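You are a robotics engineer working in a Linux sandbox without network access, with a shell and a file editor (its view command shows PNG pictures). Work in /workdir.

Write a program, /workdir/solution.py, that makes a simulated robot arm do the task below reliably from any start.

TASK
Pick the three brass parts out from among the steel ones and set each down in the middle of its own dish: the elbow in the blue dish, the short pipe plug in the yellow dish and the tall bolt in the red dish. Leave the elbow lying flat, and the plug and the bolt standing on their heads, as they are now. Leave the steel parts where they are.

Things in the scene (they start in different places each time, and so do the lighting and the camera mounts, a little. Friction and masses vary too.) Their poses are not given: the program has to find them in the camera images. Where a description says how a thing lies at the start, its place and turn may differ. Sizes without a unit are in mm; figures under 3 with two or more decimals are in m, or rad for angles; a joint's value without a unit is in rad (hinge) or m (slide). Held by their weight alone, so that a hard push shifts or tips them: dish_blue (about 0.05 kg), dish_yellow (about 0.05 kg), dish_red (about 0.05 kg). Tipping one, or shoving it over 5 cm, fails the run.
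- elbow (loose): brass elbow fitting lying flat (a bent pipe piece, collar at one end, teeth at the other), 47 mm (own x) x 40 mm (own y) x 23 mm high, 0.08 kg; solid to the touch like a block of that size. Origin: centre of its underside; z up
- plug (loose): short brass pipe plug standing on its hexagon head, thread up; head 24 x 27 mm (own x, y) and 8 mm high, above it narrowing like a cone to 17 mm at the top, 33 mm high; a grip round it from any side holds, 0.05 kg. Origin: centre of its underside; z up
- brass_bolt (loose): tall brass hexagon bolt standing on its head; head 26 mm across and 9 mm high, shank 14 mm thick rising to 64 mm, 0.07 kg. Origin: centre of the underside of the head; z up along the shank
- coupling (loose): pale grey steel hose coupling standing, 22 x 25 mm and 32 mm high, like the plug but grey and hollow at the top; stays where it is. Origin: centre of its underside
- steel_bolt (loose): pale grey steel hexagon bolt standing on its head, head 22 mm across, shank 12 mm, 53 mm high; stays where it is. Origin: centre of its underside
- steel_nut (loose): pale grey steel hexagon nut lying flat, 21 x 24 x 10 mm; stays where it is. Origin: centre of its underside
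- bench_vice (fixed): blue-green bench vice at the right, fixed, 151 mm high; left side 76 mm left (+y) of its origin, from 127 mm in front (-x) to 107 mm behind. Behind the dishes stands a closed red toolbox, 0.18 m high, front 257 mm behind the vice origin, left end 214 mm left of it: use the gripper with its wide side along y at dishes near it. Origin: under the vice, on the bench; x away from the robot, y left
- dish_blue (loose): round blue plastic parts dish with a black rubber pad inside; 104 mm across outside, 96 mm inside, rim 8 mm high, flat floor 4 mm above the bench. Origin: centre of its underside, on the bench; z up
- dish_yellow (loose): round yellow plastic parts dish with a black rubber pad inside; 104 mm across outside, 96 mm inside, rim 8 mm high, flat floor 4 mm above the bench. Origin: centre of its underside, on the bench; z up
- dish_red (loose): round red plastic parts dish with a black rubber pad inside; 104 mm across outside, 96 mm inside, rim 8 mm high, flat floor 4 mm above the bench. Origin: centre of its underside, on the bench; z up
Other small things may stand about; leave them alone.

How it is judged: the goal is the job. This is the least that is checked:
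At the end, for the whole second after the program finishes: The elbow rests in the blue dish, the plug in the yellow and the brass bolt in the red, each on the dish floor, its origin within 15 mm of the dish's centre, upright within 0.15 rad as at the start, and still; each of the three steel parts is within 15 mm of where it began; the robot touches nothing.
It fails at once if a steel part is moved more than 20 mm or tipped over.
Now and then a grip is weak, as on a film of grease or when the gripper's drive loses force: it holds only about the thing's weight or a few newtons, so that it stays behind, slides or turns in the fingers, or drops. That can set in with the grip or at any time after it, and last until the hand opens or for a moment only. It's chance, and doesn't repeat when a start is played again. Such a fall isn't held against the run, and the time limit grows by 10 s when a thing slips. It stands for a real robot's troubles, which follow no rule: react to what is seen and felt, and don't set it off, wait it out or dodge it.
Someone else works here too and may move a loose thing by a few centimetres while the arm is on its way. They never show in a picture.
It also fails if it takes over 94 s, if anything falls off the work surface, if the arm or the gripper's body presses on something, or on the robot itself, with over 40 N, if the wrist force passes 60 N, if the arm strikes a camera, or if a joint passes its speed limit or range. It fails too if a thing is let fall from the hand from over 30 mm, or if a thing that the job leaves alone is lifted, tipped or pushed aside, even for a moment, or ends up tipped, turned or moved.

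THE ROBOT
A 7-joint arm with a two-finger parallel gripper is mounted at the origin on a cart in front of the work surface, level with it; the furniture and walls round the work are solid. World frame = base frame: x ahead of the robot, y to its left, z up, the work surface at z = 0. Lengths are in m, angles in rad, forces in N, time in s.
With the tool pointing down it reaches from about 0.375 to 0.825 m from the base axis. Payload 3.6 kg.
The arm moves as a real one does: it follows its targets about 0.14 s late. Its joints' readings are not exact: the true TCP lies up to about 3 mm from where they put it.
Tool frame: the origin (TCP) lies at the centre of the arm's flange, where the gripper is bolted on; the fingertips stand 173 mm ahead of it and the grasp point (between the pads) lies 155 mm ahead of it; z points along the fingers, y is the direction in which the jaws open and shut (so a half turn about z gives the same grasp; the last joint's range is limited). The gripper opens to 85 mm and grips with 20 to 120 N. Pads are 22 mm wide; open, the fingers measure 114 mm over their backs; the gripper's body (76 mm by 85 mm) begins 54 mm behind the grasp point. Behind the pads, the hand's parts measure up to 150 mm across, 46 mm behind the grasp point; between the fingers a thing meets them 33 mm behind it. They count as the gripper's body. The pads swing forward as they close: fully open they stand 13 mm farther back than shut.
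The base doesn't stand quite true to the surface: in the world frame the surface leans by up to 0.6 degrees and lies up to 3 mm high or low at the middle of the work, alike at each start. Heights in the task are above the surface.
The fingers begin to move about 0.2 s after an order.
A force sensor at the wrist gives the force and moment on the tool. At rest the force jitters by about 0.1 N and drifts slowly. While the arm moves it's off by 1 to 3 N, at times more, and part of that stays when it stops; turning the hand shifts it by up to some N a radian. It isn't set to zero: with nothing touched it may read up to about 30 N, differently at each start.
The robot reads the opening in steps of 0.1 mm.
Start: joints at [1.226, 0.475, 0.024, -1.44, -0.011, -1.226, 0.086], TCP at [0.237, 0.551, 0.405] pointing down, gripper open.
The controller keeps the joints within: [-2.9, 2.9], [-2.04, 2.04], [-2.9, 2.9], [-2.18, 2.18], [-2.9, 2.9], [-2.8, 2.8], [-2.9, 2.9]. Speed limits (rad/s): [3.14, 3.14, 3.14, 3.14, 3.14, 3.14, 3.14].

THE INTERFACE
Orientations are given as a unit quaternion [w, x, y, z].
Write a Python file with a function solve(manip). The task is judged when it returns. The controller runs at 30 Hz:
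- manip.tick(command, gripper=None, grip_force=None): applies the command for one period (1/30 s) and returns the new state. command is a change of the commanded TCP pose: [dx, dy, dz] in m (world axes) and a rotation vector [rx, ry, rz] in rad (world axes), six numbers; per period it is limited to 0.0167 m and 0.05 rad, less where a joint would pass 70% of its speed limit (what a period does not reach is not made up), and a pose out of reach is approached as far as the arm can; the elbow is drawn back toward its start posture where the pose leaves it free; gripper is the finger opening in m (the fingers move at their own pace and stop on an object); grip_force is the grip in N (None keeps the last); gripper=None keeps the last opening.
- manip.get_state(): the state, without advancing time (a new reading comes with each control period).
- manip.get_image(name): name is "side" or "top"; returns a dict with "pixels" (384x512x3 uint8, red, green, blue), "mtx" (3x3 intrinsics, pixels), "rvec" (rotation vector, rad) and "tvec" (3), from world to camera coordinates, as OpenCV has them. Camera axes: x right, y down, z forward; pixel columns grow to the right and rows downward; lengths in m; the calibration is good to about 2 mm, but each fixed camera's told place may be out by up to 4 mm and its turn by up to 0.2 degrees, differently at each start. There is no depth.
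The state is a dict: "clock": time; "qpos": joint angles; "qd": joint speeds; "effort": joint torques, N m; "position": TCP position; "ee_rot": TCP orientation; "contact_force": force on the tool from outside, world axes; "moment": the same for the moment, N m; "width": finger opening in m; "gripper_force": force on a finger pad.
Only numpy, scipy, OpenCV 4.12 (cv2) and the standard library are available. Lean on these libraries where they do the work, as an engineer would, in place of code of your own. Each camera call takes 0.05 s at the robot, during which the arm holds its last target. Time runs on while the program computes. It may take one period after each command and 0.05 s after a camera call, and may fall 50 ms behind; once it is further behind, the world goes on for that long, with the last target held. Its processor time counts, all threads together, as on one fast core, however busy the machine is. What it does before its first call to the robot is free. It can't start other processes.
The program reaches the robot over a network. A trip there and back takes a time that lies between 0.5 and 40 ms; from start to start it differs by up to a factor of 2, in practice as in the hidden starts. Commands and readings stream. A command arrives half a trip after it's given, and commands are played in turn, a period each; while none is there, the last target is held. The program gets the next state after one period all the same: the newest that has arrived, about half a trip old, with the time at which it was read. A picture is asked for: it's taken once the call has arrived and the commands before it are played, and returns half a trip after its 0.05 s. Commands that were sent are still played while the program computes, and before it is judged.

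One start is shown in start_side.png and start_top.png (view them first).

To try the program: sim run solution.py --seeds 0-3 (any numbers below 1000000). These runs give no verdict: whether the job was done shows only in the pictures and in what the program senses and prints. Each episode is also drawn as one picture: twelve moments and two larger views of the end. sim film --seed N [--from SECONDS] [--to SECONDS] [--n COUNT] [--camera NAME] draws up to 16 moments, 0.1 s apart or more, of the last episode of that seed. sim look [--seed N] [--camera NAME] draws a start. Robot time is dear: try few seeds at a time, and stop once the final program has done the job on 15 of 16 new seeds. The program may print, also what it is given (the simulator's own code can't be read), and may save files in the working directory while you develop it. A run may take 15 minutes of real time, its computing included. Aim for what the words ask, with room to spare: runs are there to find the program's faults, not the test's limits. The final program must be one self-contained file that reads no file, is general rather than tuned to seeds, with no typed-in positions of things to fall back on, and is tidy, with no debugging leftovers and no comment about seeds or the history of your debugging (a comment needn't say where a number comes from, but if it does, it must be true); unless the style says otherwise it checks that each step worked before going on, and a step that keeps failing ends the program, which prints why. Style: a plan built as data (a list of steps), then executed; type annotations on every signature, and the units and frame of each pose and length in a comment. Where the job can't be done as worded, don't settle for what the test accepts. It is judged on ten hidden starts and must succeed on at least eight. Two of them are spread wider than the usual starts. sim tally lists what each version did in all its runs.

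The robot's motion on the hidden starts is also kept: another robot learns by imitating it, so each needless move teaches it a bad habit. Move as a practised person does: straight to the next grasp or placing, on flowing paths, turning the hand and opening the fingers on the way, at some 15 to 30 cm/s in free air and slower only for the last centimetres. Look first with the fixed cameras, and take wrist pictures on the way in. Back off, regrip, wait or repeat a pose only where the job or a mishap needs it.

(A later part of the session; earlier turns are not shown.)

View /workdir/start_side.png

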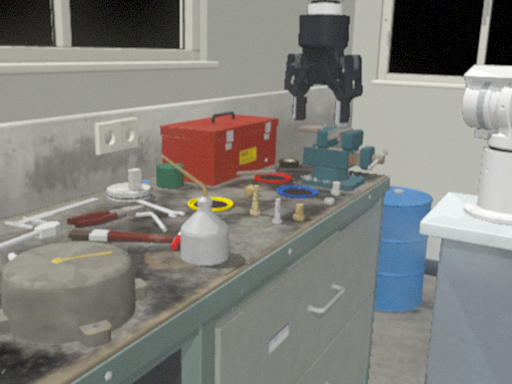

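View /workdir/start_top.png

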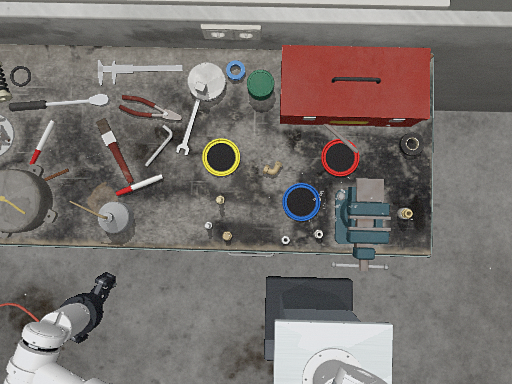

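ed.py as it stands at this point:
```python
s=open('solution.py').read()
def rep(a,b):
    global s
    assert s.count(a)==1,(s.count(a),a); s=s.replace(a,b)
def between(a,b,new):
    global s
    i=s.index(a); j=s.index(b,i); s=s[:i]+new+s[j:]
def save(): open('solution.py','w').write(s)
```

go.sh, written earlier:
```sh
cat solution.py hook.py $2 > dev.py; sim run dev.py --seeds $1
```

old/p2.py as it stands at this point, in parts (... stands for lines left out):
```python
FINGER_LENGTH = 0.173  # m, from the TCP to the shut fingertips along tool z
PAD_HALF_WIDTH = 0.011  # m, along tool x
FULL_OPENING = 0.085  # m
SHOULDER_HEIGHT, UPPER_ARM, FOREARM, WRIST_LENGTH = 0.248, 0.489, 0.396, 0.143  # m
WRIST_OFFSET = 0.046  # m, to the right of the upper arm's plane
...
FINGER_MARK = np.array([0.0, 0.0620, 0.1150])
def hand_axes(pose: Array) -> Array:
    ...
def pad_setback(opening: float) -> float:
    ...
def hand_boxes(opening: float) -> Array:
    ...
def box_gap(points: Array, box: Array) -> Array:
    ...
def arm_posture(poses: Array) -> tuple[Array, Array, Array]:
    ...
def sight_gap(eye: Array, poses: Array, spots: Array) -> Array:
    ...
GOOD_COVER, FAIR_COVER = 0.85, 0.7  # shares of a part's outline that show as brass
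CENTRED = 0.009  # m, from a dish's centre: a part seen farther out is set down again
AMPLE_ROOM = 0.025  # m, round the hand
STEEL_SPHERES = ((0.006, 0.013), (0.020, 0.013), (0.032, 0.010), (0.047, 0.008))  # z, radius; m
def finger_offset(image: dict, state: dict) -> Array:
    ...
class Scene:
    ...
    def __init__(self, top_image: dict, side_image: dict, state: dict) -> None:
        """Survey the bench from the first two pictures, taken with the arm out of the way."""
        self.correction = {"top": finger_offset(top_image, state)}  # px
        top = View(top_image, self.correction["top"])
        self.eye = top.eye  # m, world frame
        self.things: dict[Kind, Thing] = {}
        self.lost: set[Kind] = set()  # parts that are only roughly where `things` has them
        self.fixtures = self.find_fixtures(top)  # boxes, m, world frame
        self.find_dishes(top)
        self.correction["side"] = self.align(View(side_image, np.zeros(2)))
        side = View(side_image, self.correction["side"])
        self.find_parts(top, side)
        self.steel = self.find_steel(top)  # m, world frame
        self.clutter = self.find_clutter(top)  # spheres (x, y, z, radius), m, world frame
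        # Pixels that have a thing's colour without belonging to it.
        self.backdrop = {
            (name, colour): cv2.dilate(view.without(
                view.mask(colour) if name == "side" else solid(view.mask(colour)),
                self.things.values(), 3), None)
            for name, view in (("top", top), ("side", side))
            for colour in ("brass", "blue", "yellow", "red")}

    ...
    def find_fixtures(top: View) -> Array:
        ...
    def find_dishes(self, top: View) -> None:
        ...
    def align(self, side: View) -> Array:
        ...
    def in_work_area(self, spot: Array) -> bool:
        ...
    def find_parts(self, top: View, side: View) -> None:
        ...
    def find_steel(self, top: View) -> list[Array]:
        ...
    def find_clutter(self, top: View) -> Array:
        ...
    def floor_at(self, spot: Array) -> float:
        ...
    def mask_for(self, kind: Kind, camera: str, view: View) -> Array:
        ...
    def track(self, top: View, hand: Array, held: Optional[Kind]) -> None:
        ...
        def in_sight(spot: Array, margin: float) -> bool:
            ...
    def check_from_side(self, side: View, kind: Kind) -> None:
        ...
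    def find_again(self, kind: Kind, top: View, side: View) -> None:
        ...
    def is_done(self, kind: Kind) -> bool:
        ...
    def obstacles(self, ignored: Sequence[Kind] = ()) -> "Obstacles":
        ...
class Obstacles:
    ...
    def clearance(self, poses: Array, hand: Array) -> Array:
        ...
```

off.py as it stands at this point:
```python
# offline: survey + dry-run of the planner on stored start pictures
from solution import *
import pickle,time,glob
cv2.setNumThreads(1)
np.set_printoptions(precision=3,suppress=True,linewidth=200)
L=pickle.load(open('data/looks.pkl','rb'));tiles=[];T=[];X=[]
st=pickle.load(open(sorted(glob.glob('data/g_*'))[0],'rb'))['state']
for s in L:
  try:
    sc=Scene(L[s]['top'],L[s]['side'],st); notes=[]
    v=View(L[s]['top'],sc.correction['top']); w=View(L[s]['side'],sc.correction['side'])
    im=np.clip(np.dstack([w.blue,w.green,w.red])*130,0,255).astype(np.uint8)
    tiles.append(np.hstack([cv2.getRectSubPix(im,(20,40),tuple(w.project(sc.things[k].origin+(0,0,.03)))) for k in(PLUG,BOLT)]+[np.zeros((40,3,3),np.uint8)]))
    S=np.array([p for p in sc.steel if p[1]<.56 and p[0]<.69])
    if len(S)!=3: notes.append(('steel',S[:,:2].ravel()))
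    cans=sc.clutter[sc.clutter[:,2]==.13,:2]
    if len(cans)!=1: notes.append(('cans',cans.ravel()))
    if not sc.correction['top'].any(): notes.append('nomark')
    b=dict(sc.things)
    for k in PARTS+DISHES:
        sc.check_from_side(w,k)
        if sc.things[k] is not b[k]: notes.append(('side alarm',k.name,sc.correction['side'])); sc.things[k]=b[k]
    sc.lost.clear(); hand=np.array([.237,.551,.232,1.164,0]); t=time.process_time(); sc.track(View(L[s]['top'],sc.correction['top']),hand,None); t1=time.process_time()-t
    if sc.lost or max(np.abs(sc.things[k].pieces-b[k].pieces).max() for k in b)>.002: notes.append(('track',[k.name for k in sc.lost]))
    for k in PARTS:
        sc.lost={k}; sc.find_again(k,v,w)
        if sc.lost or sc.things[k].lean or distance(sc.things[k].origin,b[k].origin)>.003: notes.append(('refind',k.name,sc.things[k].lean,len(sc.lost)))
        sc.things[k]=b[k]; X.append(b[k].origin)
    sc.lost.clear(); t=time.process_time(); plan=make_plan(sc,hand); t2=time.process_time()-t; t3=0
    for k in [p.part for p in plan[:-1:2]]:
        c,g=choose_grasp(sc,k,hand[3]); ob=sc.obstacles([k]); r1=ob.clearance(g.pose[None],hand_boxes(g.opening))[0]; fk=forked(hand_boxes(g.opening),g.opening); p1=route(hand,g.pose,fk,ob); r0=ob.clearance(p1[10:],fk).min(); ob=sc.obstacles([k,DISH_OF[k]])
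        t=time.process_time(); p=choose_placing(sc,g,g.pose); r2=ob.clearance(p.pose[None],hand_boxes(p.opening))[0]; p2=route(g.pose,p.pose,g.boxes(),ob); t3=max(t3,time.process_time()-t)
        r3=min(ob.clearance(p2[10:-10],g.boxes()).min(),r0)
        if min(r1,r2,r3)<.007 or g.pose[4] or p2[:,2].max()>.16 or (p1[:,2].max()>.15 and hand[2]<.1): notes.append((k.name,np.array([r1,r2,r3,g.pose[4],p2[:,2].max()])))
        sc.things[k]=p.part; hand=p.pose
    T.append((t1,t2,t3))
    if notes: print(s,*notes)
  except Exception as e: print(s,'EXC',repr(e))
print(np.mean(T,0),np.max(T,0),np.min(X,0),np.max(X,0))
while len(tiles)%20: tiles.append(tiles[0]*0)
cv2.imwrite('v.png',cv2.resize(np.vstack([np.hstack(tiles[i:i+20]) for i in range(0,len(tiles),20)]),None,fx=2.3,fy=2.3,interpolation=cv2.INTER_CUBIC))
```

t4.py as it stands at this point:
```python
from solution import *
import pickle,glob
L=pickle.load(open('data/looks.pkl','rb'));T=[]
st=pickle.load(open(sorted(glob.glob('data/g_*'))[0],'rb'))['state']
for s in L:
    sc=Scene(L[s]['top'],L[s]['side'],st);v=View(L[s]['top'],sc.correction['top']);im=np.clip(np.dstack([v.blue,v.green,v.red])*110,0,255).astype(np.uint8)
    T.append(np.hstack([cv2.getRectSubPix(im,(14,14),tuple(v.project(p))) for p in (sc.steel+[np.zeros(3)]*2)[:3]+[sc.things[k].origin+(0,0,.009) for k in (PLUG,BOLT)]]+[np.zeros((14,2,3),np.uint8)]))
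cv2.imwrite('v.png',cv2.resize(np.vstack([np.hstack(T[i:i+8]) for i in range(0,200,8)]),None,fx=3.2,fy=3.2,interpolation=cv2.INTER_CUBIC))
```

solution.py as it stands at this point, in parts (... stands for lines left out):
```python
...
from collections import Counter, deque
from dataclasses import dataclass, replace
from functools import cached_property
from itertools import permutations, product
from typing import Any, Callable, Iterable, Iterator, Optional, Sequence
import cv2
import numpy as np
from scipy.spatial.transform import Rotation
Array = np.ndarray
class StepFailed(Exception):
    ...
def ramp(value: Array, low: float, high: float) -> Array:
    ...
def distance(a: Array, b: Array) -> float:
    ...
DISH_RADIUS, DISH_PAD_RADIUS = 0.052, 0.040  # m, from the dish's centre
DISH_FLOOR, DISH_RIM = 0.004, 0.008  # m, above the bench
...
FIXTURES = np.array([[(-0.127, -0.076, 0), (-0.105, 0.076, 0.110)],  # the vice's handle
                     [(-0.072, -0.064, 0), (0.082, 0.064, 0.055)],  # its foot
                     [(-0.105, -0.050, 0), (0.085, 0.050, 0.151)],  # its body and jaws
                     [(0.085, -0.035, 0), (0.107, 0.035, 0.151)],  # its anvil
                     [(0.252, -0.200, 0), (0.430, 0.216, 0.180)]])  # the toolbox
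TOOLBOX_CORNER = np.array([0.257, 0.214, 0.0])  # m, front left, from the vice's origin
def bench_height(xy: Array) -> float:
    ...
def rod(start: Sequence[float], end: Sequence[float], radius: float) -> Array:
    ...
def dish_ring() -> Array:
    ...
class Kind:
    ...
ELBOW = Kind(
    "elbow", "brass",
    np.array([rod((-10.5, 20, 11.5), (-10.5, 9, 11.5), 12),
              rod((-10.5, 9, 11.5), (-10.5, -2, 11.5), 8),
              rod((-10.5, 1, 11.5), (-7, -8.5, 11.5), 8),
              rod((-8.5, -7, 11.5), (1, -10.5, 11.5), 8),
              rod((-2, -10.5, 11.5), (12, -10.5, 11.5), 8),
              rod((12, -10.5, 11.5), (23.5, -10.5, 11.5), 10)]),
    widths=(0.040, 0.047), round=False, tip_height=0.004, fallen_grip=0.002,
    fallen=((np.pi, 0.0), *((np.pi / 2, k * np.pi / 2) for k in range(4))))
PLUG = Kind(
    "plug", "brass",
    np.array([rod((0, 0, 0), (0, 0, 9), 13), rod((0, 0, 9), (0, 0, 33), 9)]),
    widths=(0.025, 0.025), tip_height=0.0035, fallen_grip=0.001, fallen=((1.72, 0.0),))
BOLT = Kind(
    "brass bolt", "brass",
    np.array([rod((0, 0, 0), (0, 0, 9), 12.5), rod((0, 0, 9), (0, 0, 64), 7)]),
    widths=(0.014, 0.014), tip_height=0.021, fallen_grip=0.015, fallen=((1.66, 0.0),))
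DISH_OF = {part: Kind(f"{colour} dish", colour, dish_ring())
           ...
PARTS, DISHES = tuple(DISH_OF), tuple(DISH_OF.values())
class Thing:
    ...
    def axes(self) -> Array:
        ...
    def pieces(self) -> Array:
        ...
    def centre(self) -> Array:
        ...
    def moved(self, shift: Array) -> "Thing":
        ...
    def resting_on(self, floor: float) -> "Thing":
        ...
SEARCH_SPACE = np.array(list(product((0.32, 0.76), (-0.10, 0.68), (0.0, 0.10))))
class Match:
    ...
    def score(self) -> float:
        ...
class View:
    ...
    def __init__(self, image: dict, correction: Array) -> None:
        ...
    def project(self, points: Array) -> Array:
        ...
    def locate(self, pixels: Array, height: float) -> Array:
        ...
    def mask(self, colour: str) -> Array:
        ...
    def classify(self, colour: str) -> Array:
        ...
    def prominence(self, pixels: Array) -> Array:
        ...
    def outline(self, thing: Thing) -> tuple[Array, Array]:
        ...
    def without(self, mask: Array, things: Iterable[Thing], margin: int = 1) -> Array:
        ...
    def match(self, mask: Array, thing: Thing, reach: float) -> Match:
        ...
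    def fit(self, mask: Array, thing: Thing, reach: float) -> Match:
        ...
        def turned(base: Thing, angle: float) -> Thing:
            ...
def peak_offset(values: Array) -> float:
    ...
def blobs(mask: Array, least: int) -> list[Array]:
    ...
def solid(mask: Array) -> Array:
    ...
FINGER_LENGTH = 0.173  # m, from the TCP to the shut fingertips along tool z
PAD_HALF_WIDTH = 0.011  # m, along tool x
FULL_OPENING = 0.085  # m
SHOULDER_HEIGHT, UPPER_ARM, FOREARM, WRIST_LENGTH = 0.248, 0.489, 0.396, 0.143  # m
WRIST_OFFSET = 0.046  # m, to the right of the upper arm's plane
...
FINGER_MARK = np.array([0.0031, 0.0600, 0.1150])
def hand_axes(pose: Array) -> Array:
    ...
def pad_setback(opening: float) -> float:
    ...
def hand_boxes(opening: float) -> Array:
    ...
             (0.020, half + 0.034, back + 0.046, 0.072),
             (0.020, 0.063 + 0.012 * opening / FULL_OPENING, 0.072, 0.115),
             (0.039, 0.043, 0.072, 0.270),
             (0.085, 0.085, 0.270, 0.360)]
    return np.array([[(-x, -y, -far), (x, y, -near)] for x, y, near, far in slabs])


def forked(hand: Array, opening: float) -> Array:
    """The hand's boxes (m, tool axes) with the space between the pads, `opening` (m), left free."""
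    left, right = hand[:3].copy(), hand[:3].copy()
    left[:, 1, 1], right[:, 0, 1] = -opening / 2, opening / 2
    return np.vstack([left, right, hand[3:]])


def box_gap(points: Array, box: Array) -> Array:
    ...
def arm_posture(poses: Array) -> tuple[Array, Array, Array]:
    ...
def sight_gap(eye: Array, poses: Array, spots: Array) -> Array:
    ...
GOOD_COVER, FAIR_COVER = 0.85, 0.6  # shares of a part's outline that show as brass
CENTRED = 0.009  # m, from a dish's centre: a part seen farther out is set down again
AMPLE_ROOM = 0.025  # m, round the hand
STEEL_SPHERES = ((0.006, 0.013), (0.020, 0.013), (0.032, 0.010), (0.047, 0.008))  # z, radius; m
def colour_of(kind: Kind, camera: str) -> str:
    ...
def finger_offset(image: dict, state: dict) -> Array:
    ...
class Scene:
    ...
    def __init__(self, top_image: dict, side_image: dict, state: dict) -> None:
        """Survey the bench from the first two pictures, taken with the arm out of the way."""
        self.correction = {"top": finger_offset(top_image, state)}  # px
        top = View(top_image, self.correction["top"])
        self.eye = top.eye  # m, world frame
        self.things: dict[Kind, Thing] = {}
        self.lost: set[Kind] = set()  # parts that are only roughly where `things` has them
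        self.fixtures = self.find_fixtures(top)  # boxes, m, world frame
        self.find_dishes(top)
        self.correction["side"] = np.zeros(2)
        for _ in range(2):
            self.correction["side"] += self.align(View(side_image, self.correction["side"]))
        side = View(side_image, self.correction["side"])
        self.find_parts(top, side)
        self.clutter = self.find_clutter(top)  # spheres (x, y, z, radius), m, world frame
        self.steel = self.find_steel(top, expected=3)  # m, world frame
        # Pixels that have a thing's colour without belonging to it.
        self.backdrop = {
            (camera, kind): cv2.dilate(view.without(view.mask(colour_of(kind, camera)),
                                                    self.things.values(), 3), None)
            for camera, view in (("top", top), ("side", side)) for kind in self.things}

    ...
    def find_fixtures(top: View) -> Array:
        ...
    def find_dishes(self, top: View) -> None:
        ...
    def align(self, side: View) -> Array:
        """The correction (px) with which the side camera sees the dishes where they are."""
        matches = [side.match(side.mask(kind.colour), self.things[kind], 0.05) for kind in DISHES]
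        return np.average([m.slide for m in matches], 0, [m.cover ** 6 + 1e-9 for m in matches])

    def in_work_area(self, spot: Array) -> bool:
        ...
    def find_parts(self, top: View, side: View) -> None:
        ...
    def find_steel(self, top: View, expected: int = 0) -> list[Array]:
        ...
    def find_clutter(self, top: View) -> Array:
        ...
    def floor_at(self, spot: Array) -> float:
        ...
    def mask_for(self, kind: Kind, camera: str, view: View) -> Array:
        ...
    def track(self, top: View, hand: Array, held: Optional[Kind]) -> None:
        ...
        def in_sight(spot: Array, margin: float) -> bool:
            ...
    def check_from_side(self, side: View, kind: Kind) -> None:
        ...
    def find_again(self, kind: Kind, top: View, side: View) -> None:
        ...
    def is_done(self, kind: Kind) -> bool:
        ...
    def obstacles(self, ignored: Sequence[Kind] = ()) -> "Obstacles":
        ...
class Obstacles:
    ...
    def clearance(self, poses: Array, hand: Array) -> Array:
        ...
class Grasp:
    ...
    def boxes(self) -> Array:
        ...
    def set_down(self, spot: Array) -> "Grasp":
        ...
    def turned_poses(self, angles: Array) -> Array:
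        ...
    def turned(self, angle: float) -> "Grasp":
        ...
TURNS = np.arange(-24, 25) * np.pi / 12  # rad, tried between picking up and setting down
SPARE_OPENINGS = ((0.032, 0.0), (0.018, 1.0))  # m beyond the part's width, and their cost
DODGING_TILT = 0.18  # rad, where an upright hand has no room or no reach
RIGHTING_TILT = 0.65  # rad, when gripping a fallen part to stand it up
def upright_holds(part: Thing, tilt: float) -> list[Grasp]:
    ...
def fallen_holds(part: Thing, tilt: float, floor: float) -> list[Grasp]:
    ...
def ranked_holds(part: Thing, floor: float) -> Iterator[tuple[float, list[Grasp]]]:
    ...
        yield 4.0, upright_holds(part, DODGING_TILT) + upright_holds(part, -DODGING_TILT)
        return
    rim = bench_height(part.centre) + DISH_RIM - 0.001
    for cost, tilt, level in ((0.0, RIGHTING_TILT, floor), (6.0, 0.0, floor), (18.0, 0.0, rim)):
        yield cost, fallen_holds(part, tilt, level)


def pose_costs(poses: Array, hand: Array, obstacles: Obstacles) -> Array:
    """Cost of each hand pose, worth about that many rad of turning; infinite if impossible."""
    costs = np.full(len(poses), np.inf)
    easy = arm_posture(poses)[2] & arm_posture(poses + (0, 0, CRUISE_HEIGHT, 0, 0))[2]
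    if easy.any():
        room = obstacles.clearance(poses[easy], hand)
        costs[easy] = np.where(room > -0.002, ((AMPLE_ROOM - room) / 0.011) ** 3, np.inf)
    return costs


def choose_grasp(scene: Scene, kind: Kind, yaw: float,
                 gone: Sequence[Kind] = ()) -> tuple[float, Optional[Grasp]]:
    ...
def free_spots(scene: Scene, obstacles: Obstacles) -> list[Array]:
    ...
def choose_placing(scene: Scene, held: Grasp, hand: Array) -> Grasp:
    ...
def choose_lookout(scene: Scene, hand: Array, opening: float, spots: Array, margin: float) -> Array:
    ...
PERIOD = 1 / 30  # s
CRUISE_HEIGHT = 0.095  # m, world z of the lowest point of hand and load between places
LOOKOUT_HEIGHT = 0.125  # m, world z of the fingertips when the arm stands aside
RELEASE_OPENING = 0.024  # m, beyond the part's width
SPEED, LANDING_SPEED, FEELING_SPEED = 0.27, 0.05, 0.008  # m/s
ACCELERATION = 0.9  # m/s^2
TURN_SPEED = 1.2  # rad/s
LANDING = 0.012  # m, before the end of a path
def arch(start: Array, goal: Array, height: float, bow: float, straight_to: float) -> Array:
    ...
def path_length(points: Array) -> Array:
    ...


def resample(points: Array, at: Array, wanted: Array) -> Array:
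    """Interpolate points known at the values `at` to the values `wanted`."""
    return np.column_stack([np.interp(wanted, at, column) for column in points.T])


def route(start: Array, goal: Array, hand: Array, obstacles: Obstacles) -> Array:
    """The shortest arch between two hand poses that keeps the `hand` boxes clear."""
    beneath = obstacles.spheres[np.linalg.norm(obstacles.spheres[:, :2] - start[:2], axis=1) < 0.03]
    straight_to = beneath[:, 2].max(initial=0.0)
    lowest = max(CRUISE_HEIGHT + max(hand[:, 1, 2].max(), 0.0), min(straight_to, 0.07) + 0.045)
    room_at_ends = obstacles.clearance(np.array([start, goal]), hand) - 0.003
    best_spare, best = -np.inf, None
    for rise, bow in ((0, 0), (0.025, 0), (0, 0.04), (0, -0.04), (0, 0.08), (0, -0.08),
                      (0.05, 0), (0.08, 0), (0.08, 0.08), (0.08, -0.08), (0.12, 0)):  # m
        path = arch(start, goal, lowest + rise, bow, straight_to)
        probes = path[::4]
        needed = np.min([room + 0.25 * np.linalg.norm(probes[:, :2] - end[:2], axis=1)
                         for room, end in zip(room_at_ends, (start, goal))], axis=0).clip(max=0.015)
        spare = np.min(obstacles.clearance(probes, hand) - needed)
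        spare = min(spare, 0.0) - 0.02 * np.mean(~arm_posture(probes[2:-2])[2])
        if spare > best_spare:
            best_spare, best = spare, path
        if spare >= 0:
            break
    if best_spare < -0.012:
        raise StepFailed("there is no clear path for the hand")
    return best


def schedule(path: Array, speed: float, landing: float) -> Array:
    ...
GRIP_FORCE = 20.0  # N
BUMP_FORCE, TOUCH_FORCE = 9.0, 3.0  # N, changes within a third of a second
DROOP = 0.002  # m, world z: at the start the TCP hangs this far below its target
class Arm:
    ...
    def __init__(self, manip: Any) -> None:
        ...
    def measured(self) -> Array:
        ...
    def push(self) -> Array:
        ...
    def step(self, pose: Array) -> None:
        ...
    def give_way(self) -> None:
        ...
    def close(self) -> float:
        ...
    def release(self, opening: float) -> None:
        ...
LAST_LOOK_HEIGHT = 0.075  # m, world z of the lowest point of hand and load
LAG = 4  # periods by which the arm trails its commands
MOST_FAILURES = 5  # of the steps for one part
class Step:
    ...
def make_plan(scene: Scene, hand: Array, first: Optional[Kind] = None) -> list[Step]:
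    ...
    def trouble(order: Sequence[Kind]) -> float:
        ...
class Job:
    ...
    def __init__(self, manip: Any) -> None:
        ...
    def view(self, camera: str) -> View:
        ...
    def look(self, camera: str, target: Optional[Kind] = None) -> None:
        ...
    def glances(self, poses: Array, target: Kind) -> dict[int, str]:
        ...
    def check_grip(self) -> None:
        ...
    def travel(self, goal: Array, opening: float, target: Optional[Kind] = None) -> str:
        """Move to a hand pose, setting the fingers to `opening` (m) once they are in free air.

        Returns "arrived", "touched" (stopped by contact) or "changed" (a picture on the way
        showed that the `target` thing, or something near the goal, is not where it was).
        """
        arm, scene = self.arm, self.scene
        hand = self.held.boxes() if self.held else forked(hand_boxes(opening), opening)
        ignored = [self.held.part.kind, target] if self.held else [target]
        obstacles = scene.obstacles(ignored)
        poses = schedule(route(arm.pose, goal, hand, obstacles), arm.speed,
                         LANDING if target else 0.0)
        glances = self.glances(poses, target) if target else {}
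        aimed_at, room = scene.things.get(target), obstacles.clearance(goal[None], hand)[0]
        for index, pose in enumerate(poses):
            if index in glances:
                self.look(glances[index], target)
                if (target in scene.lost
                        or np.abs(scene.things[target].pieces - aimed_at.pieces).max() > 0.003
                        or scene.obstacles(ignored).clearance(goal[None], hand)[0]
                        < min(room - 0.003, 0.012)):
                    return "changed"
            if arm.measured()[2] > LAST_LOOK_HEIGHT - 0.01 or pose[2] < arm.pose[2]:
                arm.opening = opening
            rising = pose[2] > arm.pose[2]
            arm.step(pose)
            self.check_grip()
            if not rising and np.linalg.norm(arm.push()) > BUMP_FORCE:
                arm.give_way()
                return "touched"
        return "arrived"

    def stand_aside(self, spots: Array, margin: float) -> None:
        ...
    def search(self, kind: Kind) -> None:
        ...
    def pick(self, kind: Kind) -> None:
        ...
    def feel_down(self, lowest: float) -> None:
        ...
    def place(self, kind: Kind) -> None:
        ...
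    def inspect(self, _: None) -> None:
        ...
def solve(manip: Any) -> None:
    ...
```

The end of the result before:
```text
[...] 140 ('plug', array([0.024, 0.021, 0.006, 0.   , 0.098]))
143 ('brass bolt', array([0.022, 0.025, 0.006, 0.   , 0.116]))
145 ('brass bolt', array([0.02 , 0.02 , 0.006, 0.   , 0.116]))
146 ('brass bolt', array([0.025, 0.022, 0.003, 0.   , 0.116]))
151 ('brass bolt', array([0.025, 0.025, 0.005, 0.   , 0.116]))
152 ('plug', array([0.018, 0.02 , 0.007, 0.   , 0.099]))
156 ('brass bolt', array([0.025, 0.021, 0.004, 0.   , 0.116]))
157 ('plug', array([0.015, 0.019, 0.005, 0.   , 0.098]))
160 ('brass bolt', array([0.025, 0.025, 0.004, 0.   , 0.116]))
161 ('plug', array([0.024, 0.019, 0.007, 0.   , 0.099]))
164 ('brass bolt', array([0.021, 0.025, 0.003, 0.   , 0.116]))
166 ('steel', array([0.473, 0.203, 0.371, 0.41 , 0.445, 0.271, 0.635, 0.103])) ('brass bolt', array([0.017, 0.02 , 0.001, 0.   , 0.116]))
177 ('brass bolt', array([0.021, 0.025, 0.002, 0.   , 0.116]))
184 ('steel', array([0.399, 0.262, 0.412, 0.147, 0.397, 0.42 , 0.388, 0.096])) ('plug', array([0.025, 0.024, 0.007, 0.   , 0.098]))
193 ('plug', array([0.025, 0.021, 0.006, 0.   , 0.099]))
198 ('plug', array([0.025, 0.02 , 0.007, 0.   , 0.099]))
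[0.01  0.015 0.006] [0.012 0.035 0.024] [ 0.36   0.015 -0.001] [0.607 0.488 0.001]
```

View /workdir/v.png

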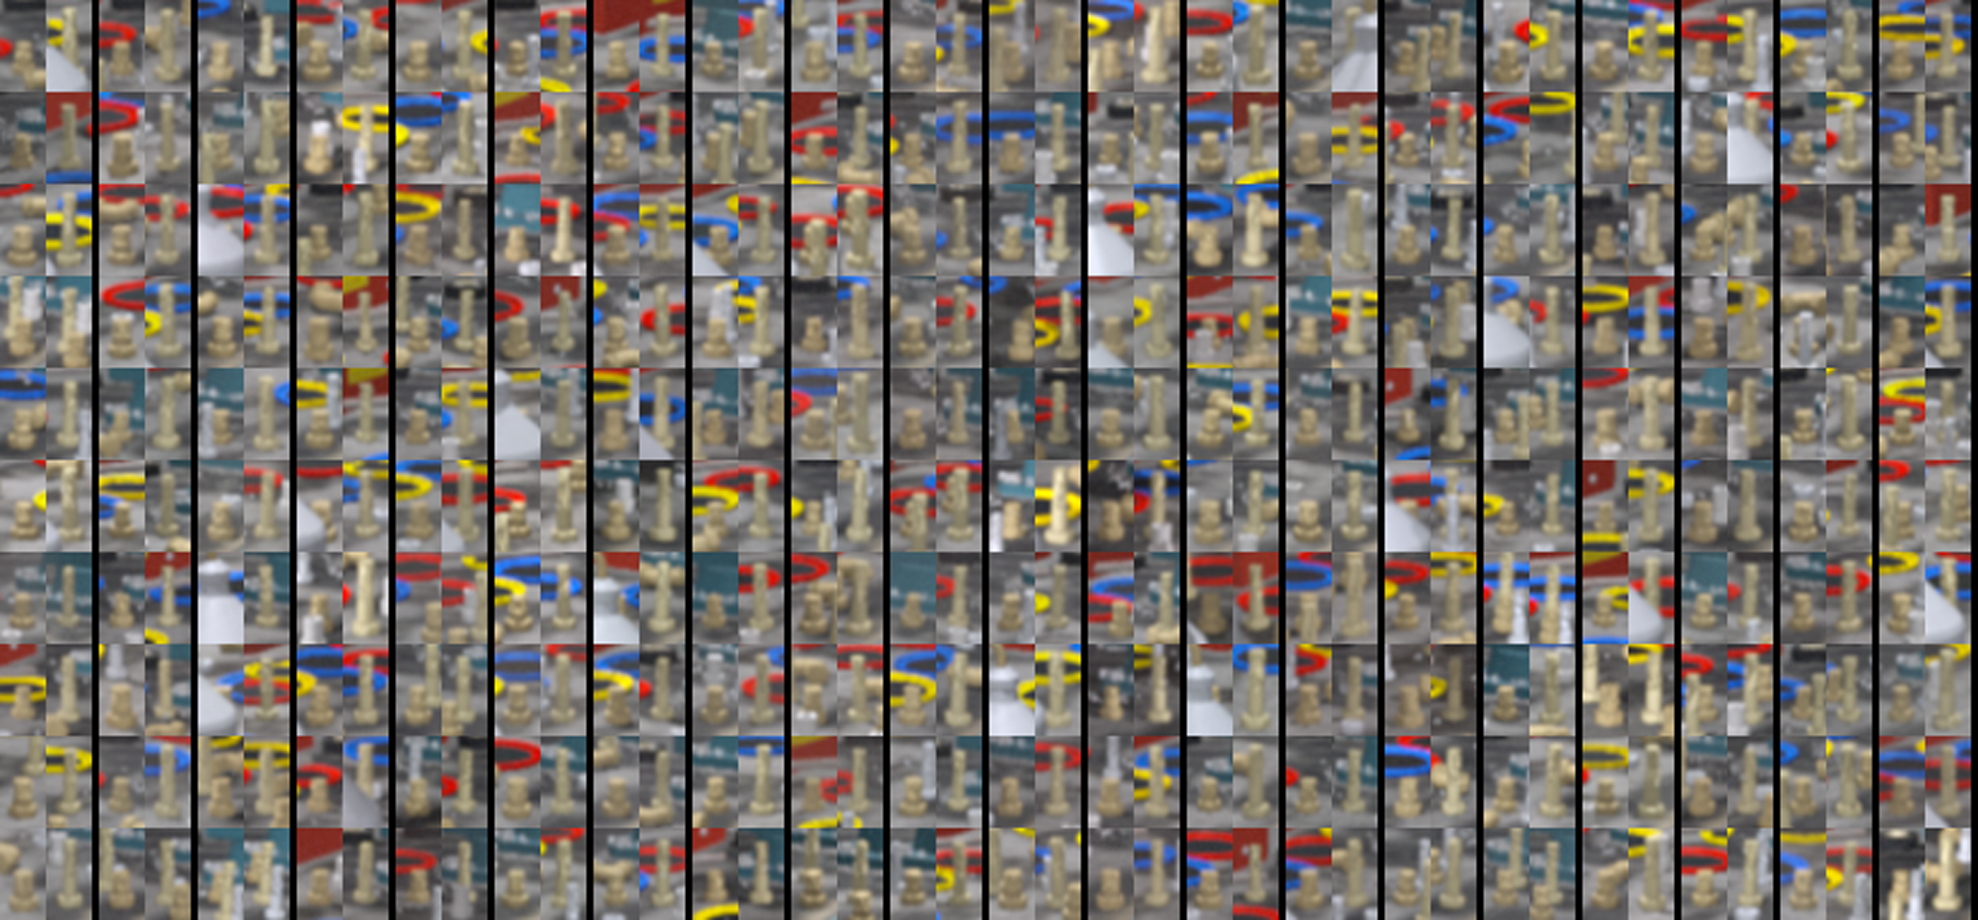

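```bash
cd /workdir; python3 - <<'E'
from ed import *
rep('''        matches = [side.match(side.mask(kind.colour), self.things[kind], 0.05) for kind in DISHES]
''','''        matches = []
        for kind in DISHES:
            rings = cv2.morphologyEx(side.mask(kind.colour), cv2.MORPH_TOPHAT, np.ones((13, 9)))
            matches.append(side.match(rings, self.things[kind], 0.06))
''')
rep('''        self.correction["side"] = np.zeros(2)
        for _ in range(2):
            self.correction["side"] += self.align(View(side_image, self.correction["side"]))
''','''        self.correction["side"] = self.align(View(side_image, np.zeros(2)))
''')
rep('''hand: Array, obstacles: Obstacles) -> Array:
    """The shortest arch between two hand poses that keeps the `hand` boxes clear."""
''','''leaving: Array, arriving: Array, obstacles: Obstacles) -> Array:
    """The shortest clear arch between two hand poses, given the hand's boxes at either end."""
    def room_along(poses: Array) -> Array:
        first, second = np.array_split(poses, 2)
        return np.r_[obstacles.clearance(first, leaving), obstacles.clearance(second, arriving)]

''')
rep("max(hand[:, 1, 2].max(), 0.0), min(straight_to, 0.07) + 0.045)","leaving[:, 1, 2].max(initial=0.0), straight_to + 0.045)")
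rep("straight_to = beneath[:, 2].max(initial=0.0)","straight_to = min(beneath[:, 2].max(initial=0.0), 0.07)")
rep("obstacles.clearance(np.array([start, goal]), hand) - 0.003","room_along(np.array([start, goal])) - 0.003")
rep("obstacles.clearance(probes, hand) - needed","room_along(probes) - needed")
rep('''        hand = self.held.boxes() if self.held else forked(hand_boxes(opening), opening)
''','''        leaving, hand = (self.held.boxes() if self.held else open_hand_boxes(width)
                         for width in (arm.opening, opening))
''')
rep("route(arm.pose, goal, hand, obstacles)","route(arm.pose, goal, leaving, hand, obstacles)")
rep('''def forked(hand: Array, opening: float) -> Array:
    """The hand's boxes (m, tool axes) with the space between the pads, `opening` (m), left free."""
''','''def open_hand_boxes(opening: float) -> Array:
    """Like `hand_boxes`, but with the `opening` (m) between the fingers left free."""
    hand = hand_boxes(opening)
''')
save()
s=open('/workdir/off.py').read()
s=s.replace("fk=forked(hand_boxes(g.opening),g.opening); p1=route(hand,g.pose,fk,ob); r0=ob.clearance(p1[10:],fk).min()","fk=open_hand_boxes(g.opening); p1=route(hand,g.pose,f0,fk,ob); r0=min(ob.clearance(p1[60:],fk).min(),ob.clearance(p1[10:60],f0).min())").replace("t3=0\n","t3=0; f0=open_hand_boxes(.085)\n").replace("route(g.pose,p.pose,g.boxes(),ob)","route(g.pose,p.pose,g.boxes(),g.boxes(),ob); f0=open_hand_boxes(p.opening)").replace("'v.png'","'v0.png'")
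s=s.replace("    sc.lost.clear(); hand=","""    for k in b:
        a=rng.uniform(0,6.28); d=rng.uniform(.015,.04); sc.lost.clear(); m=sc.things[k]=b[k].moved(d*np.array([np.cos(a),np.sin(a),0])); sc.check_from_side(w,k); E[k.name].append((sc.things[k] is not m,distance(sc.things[k].origin,b[k].origin))); sc.things[k]=b[k]
    sc.lost.clear(); hand=""").replace("for s in L:","import collections;E=collections.defaultdict(list);rng=np.random.default_rng(0)\nfor s in L:")
s+="for k,e in E.items(): e=np.array(e); print(k,'noticed',e[:,0].mean(),'err',np.percentile(e[e[:,0]>0,1],[50,90,98,100]))\n"
open('/workdir/off.py','w').write(s)
E
python3 t4.py; OMP_NUM_THREADS=1 python3 off.py | cut -c1-160; sh go.sh 2-5
```

View /workdir/v.png

```text
6 ('brass bolt', array([0.021, 0.025, 0.007, 0.   , 0.116]))
32 ('plug', array([0.006, 0.019, 0.006, 0.   , 0.098]))
36 ('side alarm', 'elbow', array([-2.548,  2.602]))
38 ('elbow', array([0.018, 0.012, 0.012, 0.   , 0.179]))
45 ('elbow', array([0.006, 0.025, 0.006, 0.   , 0.1  ]))
59 ('brass bolt', array([0.022, 0.025, 0.007, 0.   , 0.116]))
60 ('side alarm', 'plug', array([-1.523,  2.832]))
69 ('elbow', array([0.006, 0.021, 0.006, 0.   , 0.124]))
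76 ('brass bolt', array([0.02 , 0.023, 0.007, 0.   , 0.116]))
103 ('elbow', array([0.02 , 0.02 , 0.018, 0.   , 0.1  ]))
118 ('side alarm', 'elbow', array([0.69 , 2.445]))
129 ('side alarm', 'elbow', array([-1.278,  2.47 ]))
166 ('steel', array([0.473, 0.203, 0.371, 0.41 , 0.445, 0.271, 0.635, 0.103]))
184 ('steel', array([0.399, 0.262, 0.412, 0.147, 0.397, 0.42 , 0.388, 0.096]))
[0.01  0.015 0.007] [0.011 0.037 0.024] [ 0.36   0.015 -0.001] [0.607 0.488 0.001]
blue dish noticed 1.0 err [0.001 0.003 0.005 0.006]
yellow dish noticed 1.0 err [0.001 0.003 0.004 0.006]
red dish noticed 1.0 err [0.001 0.003 0.005 0.007]
elbow noticed 0.97 err [0.004 0.008 0.019 0.032]
plug noticed 0.905 err [0.003 0.008 0.014 0.039]
brass bolt noticed 0.955 err [0.003 0.008 0.028 0.088]
seed 2: ran (17.03 s)
  peaks (forces smoothed over 0.04 s; joint_speed as a share of its limit): {'wrist_N': 16.82, 'joint_speed': 0.29}; upsets: ['elbow was moved 19 mm at 1.0 s']
  printed:
    corr {'top': array([-0.326, -0.912]), 'side': array([-1.873,  1.501])} steel 3 elbow(391,377,-1 h4.69 l0.00 s0.0) plug(428,261,-1 h0.00 l0.00 s0.0) brass bolt(476,60,-1 h0.00 l0.00 s0.0)
      1.03 track elbow(391,377,-1 h4.69 l0.00 s0.0) -> elbow(408,369,-1 h4.69 l0.00 s0.0)
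    0.00-1.03 elbow [0.391 0.377 0.003 1.551 0.   ] 0.072 changed
    1.03-2.04 elbow [0.408 0.369 0.003 1.551 0.   ] 0.072 arrived
      closed 39.3 F 21.0 err [ 0.3  0.6 -0.2]
    2.54-5.11 blue dish [ 0.597  0.01   0.008  0.767 -0.002] 0.000 arrived
    5.67-7.22 brass bolt [0.476 0.06  0.02  1.571 0.   ] 0.046 arrived
      closed 13.0 F 22.8 err [-0.9 -0.2 -0.3]
    7.72-9.50 red dish [0.6   0.196 0.025 1.571 0.001] 0.000 arrived
    10.10-11.82 plug [0.428 0.261 0.003 2.094 0.   ] 0.057 arrived
      closed 22.8 F 21.5 err [ 0.7 -2.1 -0.1]
    12.35-14.05 yellow dish [0.589 0.307 0.008 2.091 0.   ] 0.000 arrived
    14.65-15.58 None [0.589 0.397 0.125 2.091 0.   ] 0.047 arrived
      15.68 track plug(588,309,4 h0.00 l0.00 s0.0) -> plug(590,313,4 h0.00 l0.00 s0.0)
    Done: the three brass parts stand in the middle of their dishes.
    rec 1799216895_6379
    OFFSETS mm [0.8, 4.1, 2.2]
seed 3: ran (18.24 s, 0.05 s of it while the program computed)
  peaks (forces smoothed over 0.04 s; joint_speed as a share of its limit): {'wrist_N': 13.48, 'joint_speed': 0.24}; upsets: ['elbow was moved 25 mm at 1.2 s']
  printed:
    corr {'top': array([1.703, 0.635]), 'side': array([ 1.718, -2.113])} steel 3 elbow(465,212,-1 h0.97 l0.00 s0.0) plug(382,305,-1 h0.00 l0.00 s0.0) brass bolt(447,309,-0 h0.00 l0.00 s0.0)
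      1.38 track elbow(465,212,-1 h0.97 l0.00 s0.0) -> elbow(452,233,-1 h0.98 l0.00 s0.0)
    0.00-2.36 plug [ 0.382  0.305  0.003 -0.524  0.   ] 0.057 arrived
      closed 22.8 F 22.0 err [ 0.3 -0.1 -1.1]
    2.89-4.66 yellow dish [ 0.571  0.3    0.007 -0.523 -0.001] 0.000 arrived
    5.29-6.24 brass bolt [ 0.447  0.309  0.021 -0.524  0.   ] 0.046 touched
    Step 'pick' failed: the hand did not get down to the brass bolt.
    6.24-6.88 None [ 0.48   0.428  0.125 -0.522  0.   ] 0.046 arrived
      6.97 track plug(571,300,4 h0.00 l0.00 s0.0) -> plug(573,304,4 h0.00 l0.00 s0.0)
      6.97 find_again lost: []
    6.97-8.35 brass bolt [ 0.448  0.309  0.021 -0.524  0.   ] 0.046 arrived
      closed 13.0 F 22.9 err [0.7 0.4 1. ]
    8.85-10.75 red dish [ 0.51   0.088  0.026 -0.525 -0.   ] 0.000 arrived
    11.32-12.99 elbow [ 0.452  0.233  0.003 -0.588  0.   ] 0.079 arrived
      closed 46.6 F 21.8 err [ 1.1 -1.9  0.1]
    13.49-15.12 blue dish [ 0.583  0.186  0.009 -0.591 -0.001] 0.000 arrived
    15.66-16.79 None [ 0.433  0.186  0.125 -0.591  0.   ] 0.071 arrived
      16.89 track elbow(581,187,4 h0.98 l0.00 s0.0) -> elbow(582,192,4 h1.01 l0.00 s0.0)
    Done: the three brass parts stand in the middle of their dishes.
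    rec 1799216891_6380
    OFFSETS mm [4.6, 4.5, 3.8]
seed 4: ran (18.05 s, 0.05 s of it while the program computed)
  peaks (forces smoothed over 0.04 s; joint_speed as a share of its limit): {'wrist_N': 9.4, 'joint_speed': 0.41}
  printed:
    corr {'top': array([0.007, 1.252]), 'side': array([-0.565,  1.069])} steel 3 elbow(462,391,-0 h0.93 l0.00 s0.0) plug(376,358,-1 h0.00 l0.00 s0.0) brass bolt(522,350,0 h0.00 l0.00 s0.0)
    0.00-2.06 plug [0.376 0.358 0.003 1.047 0.   ] 0.057 arrived
      closed 23.6 F 19.8 err [ 0.6  0.7 -0. ]
    2.56-4.42 yellow dish [ 0.536  0.223  0.008  1.048 -0.002] 0.000 arrived
    4.96-7.29 elbow [ 0.462  0.391  0.004 -0.638  0.   ] 0.079 arrived
      closed 46.7 F 21.3 err [ 0.3 -1.6 -2.5]
    7.79-9.06 blue dish [ 0.636  0.31   0.007 -0.641  0.   ] 0.000 touched
    Step 'place' failed: the elbow met something on its way.
    9.06-9.36 blue dish [ 0.636  0.31   0.007 -0.641  0.   ] 0.000 touched
    Step 'place' failed: the elbow met something on its way.
    9.36-10.22 blue dish [ 0.636  0.31   0.007 -0.641  0.   ] 0.000 arrived
    11.05-12.47 brass bolt [ 0.522  0.35   0.021 -0.524  0.   ] 0.046 arrived
      closed 13.0 F 22.7 err [ 1.7 -1.   2.6]
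    12.97-15.03 red dish [ 0.545  0.082  0.028 -0.527 -0.001] 0.000 arrived
    15.60-16.60 None [ 0.605 -0.008  0.125 -0.527  0.   ] 0.045 arrived
      16.70 track brass bolt(543,83,3 h0.00 l0.00 s0.0) -> brass bolt(543,87,3 h0.00 l0.00 s0.0)
      16.70 new steel [array([0.411, 0.067, 0.02 ])]
    Done: the three brass parts stand in the middle of their dishes.
    rec 1799216892_6382
    OFFSETS mm [2.5, 2.7, 3.6]
seed 5: ran (16.38 s)
  peaks (forces smoothed over 0.04 s; joint_speed as a share of its limit): {'wrist_N': 20.74, 'joint_speed': 0.3}
  printed:
    corr {'top': array([0.518, 0.147]), 'side': array([ 0.434, -0.751])} steel 3 elbow(384,208,-1 h1.03 l0.00 s0.0) plug(477,139,-1 h0.00 l0.00 s0.0) brass bolt(497,277,-0 h0.00 l0.00 s0.0)
    0.00-2.48 elbow [ 0.384  0.208  0.003 -0.538  0.   ] 0.079 arrived
      closed 46.7 F 21.9 err [ 0.6  0.5 -0.1]
    2.98-4.74 blue dish [ 0.57   0.179  0.008 -0.538 -0.001] 0.000 arrived
    5.28-6.69 plug [ 0.477  0.139  0.003 -0.262  0.   ] 0.057 arrived
      closed 24.2 F 19.6 err [ 0.5 -0.7  0.1]
    7.19-9.12 yellow dish [ 0.499  0.371  0.008 -0.263 -0.001] 0.000 arrived
    9.66-11.07 brass bolt [0.497 0.277 0.021 0.    0.   ] 0.046 arrived
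      closed 13.0 F 22.5 err [-0.1  0.6 -0.1]
      12.50 track plug(498,371,4 h0.00 l0.00 s0.0) -> plug(499,375,4 h0.00 l0.00 s0.0)
    11.57-13.47 red dish [ 0.593  0.069  0.025  0.002 -0.001] 0.000 arrived
    14.03-14.93 None [ 0.593 -0.021  0.125  0.002  0.   ] 0.045 arrived
      15.03 track brass bolt(593,69,4 h0.00 l0.00 s0.0) -> brass bolt(594,72,4 h0.00 l0.00 s0.0)
    Done: the three brass parts stand in the middle of their dishes.
    rec 1799216892_6381
    OFFSETS mm [2.6, 4.1, 3.4]
seed 2 drawn, picture: /workdir/pics/film_13_2.png
seed 3 drawn, picture: /workdir/pics/film_13_3.png
seed 4 drawn, picture: /workdir/pics/film_13_4.png
seed 5 drawn, picture: /workdir/pics/film_13_5.png
4 run
```

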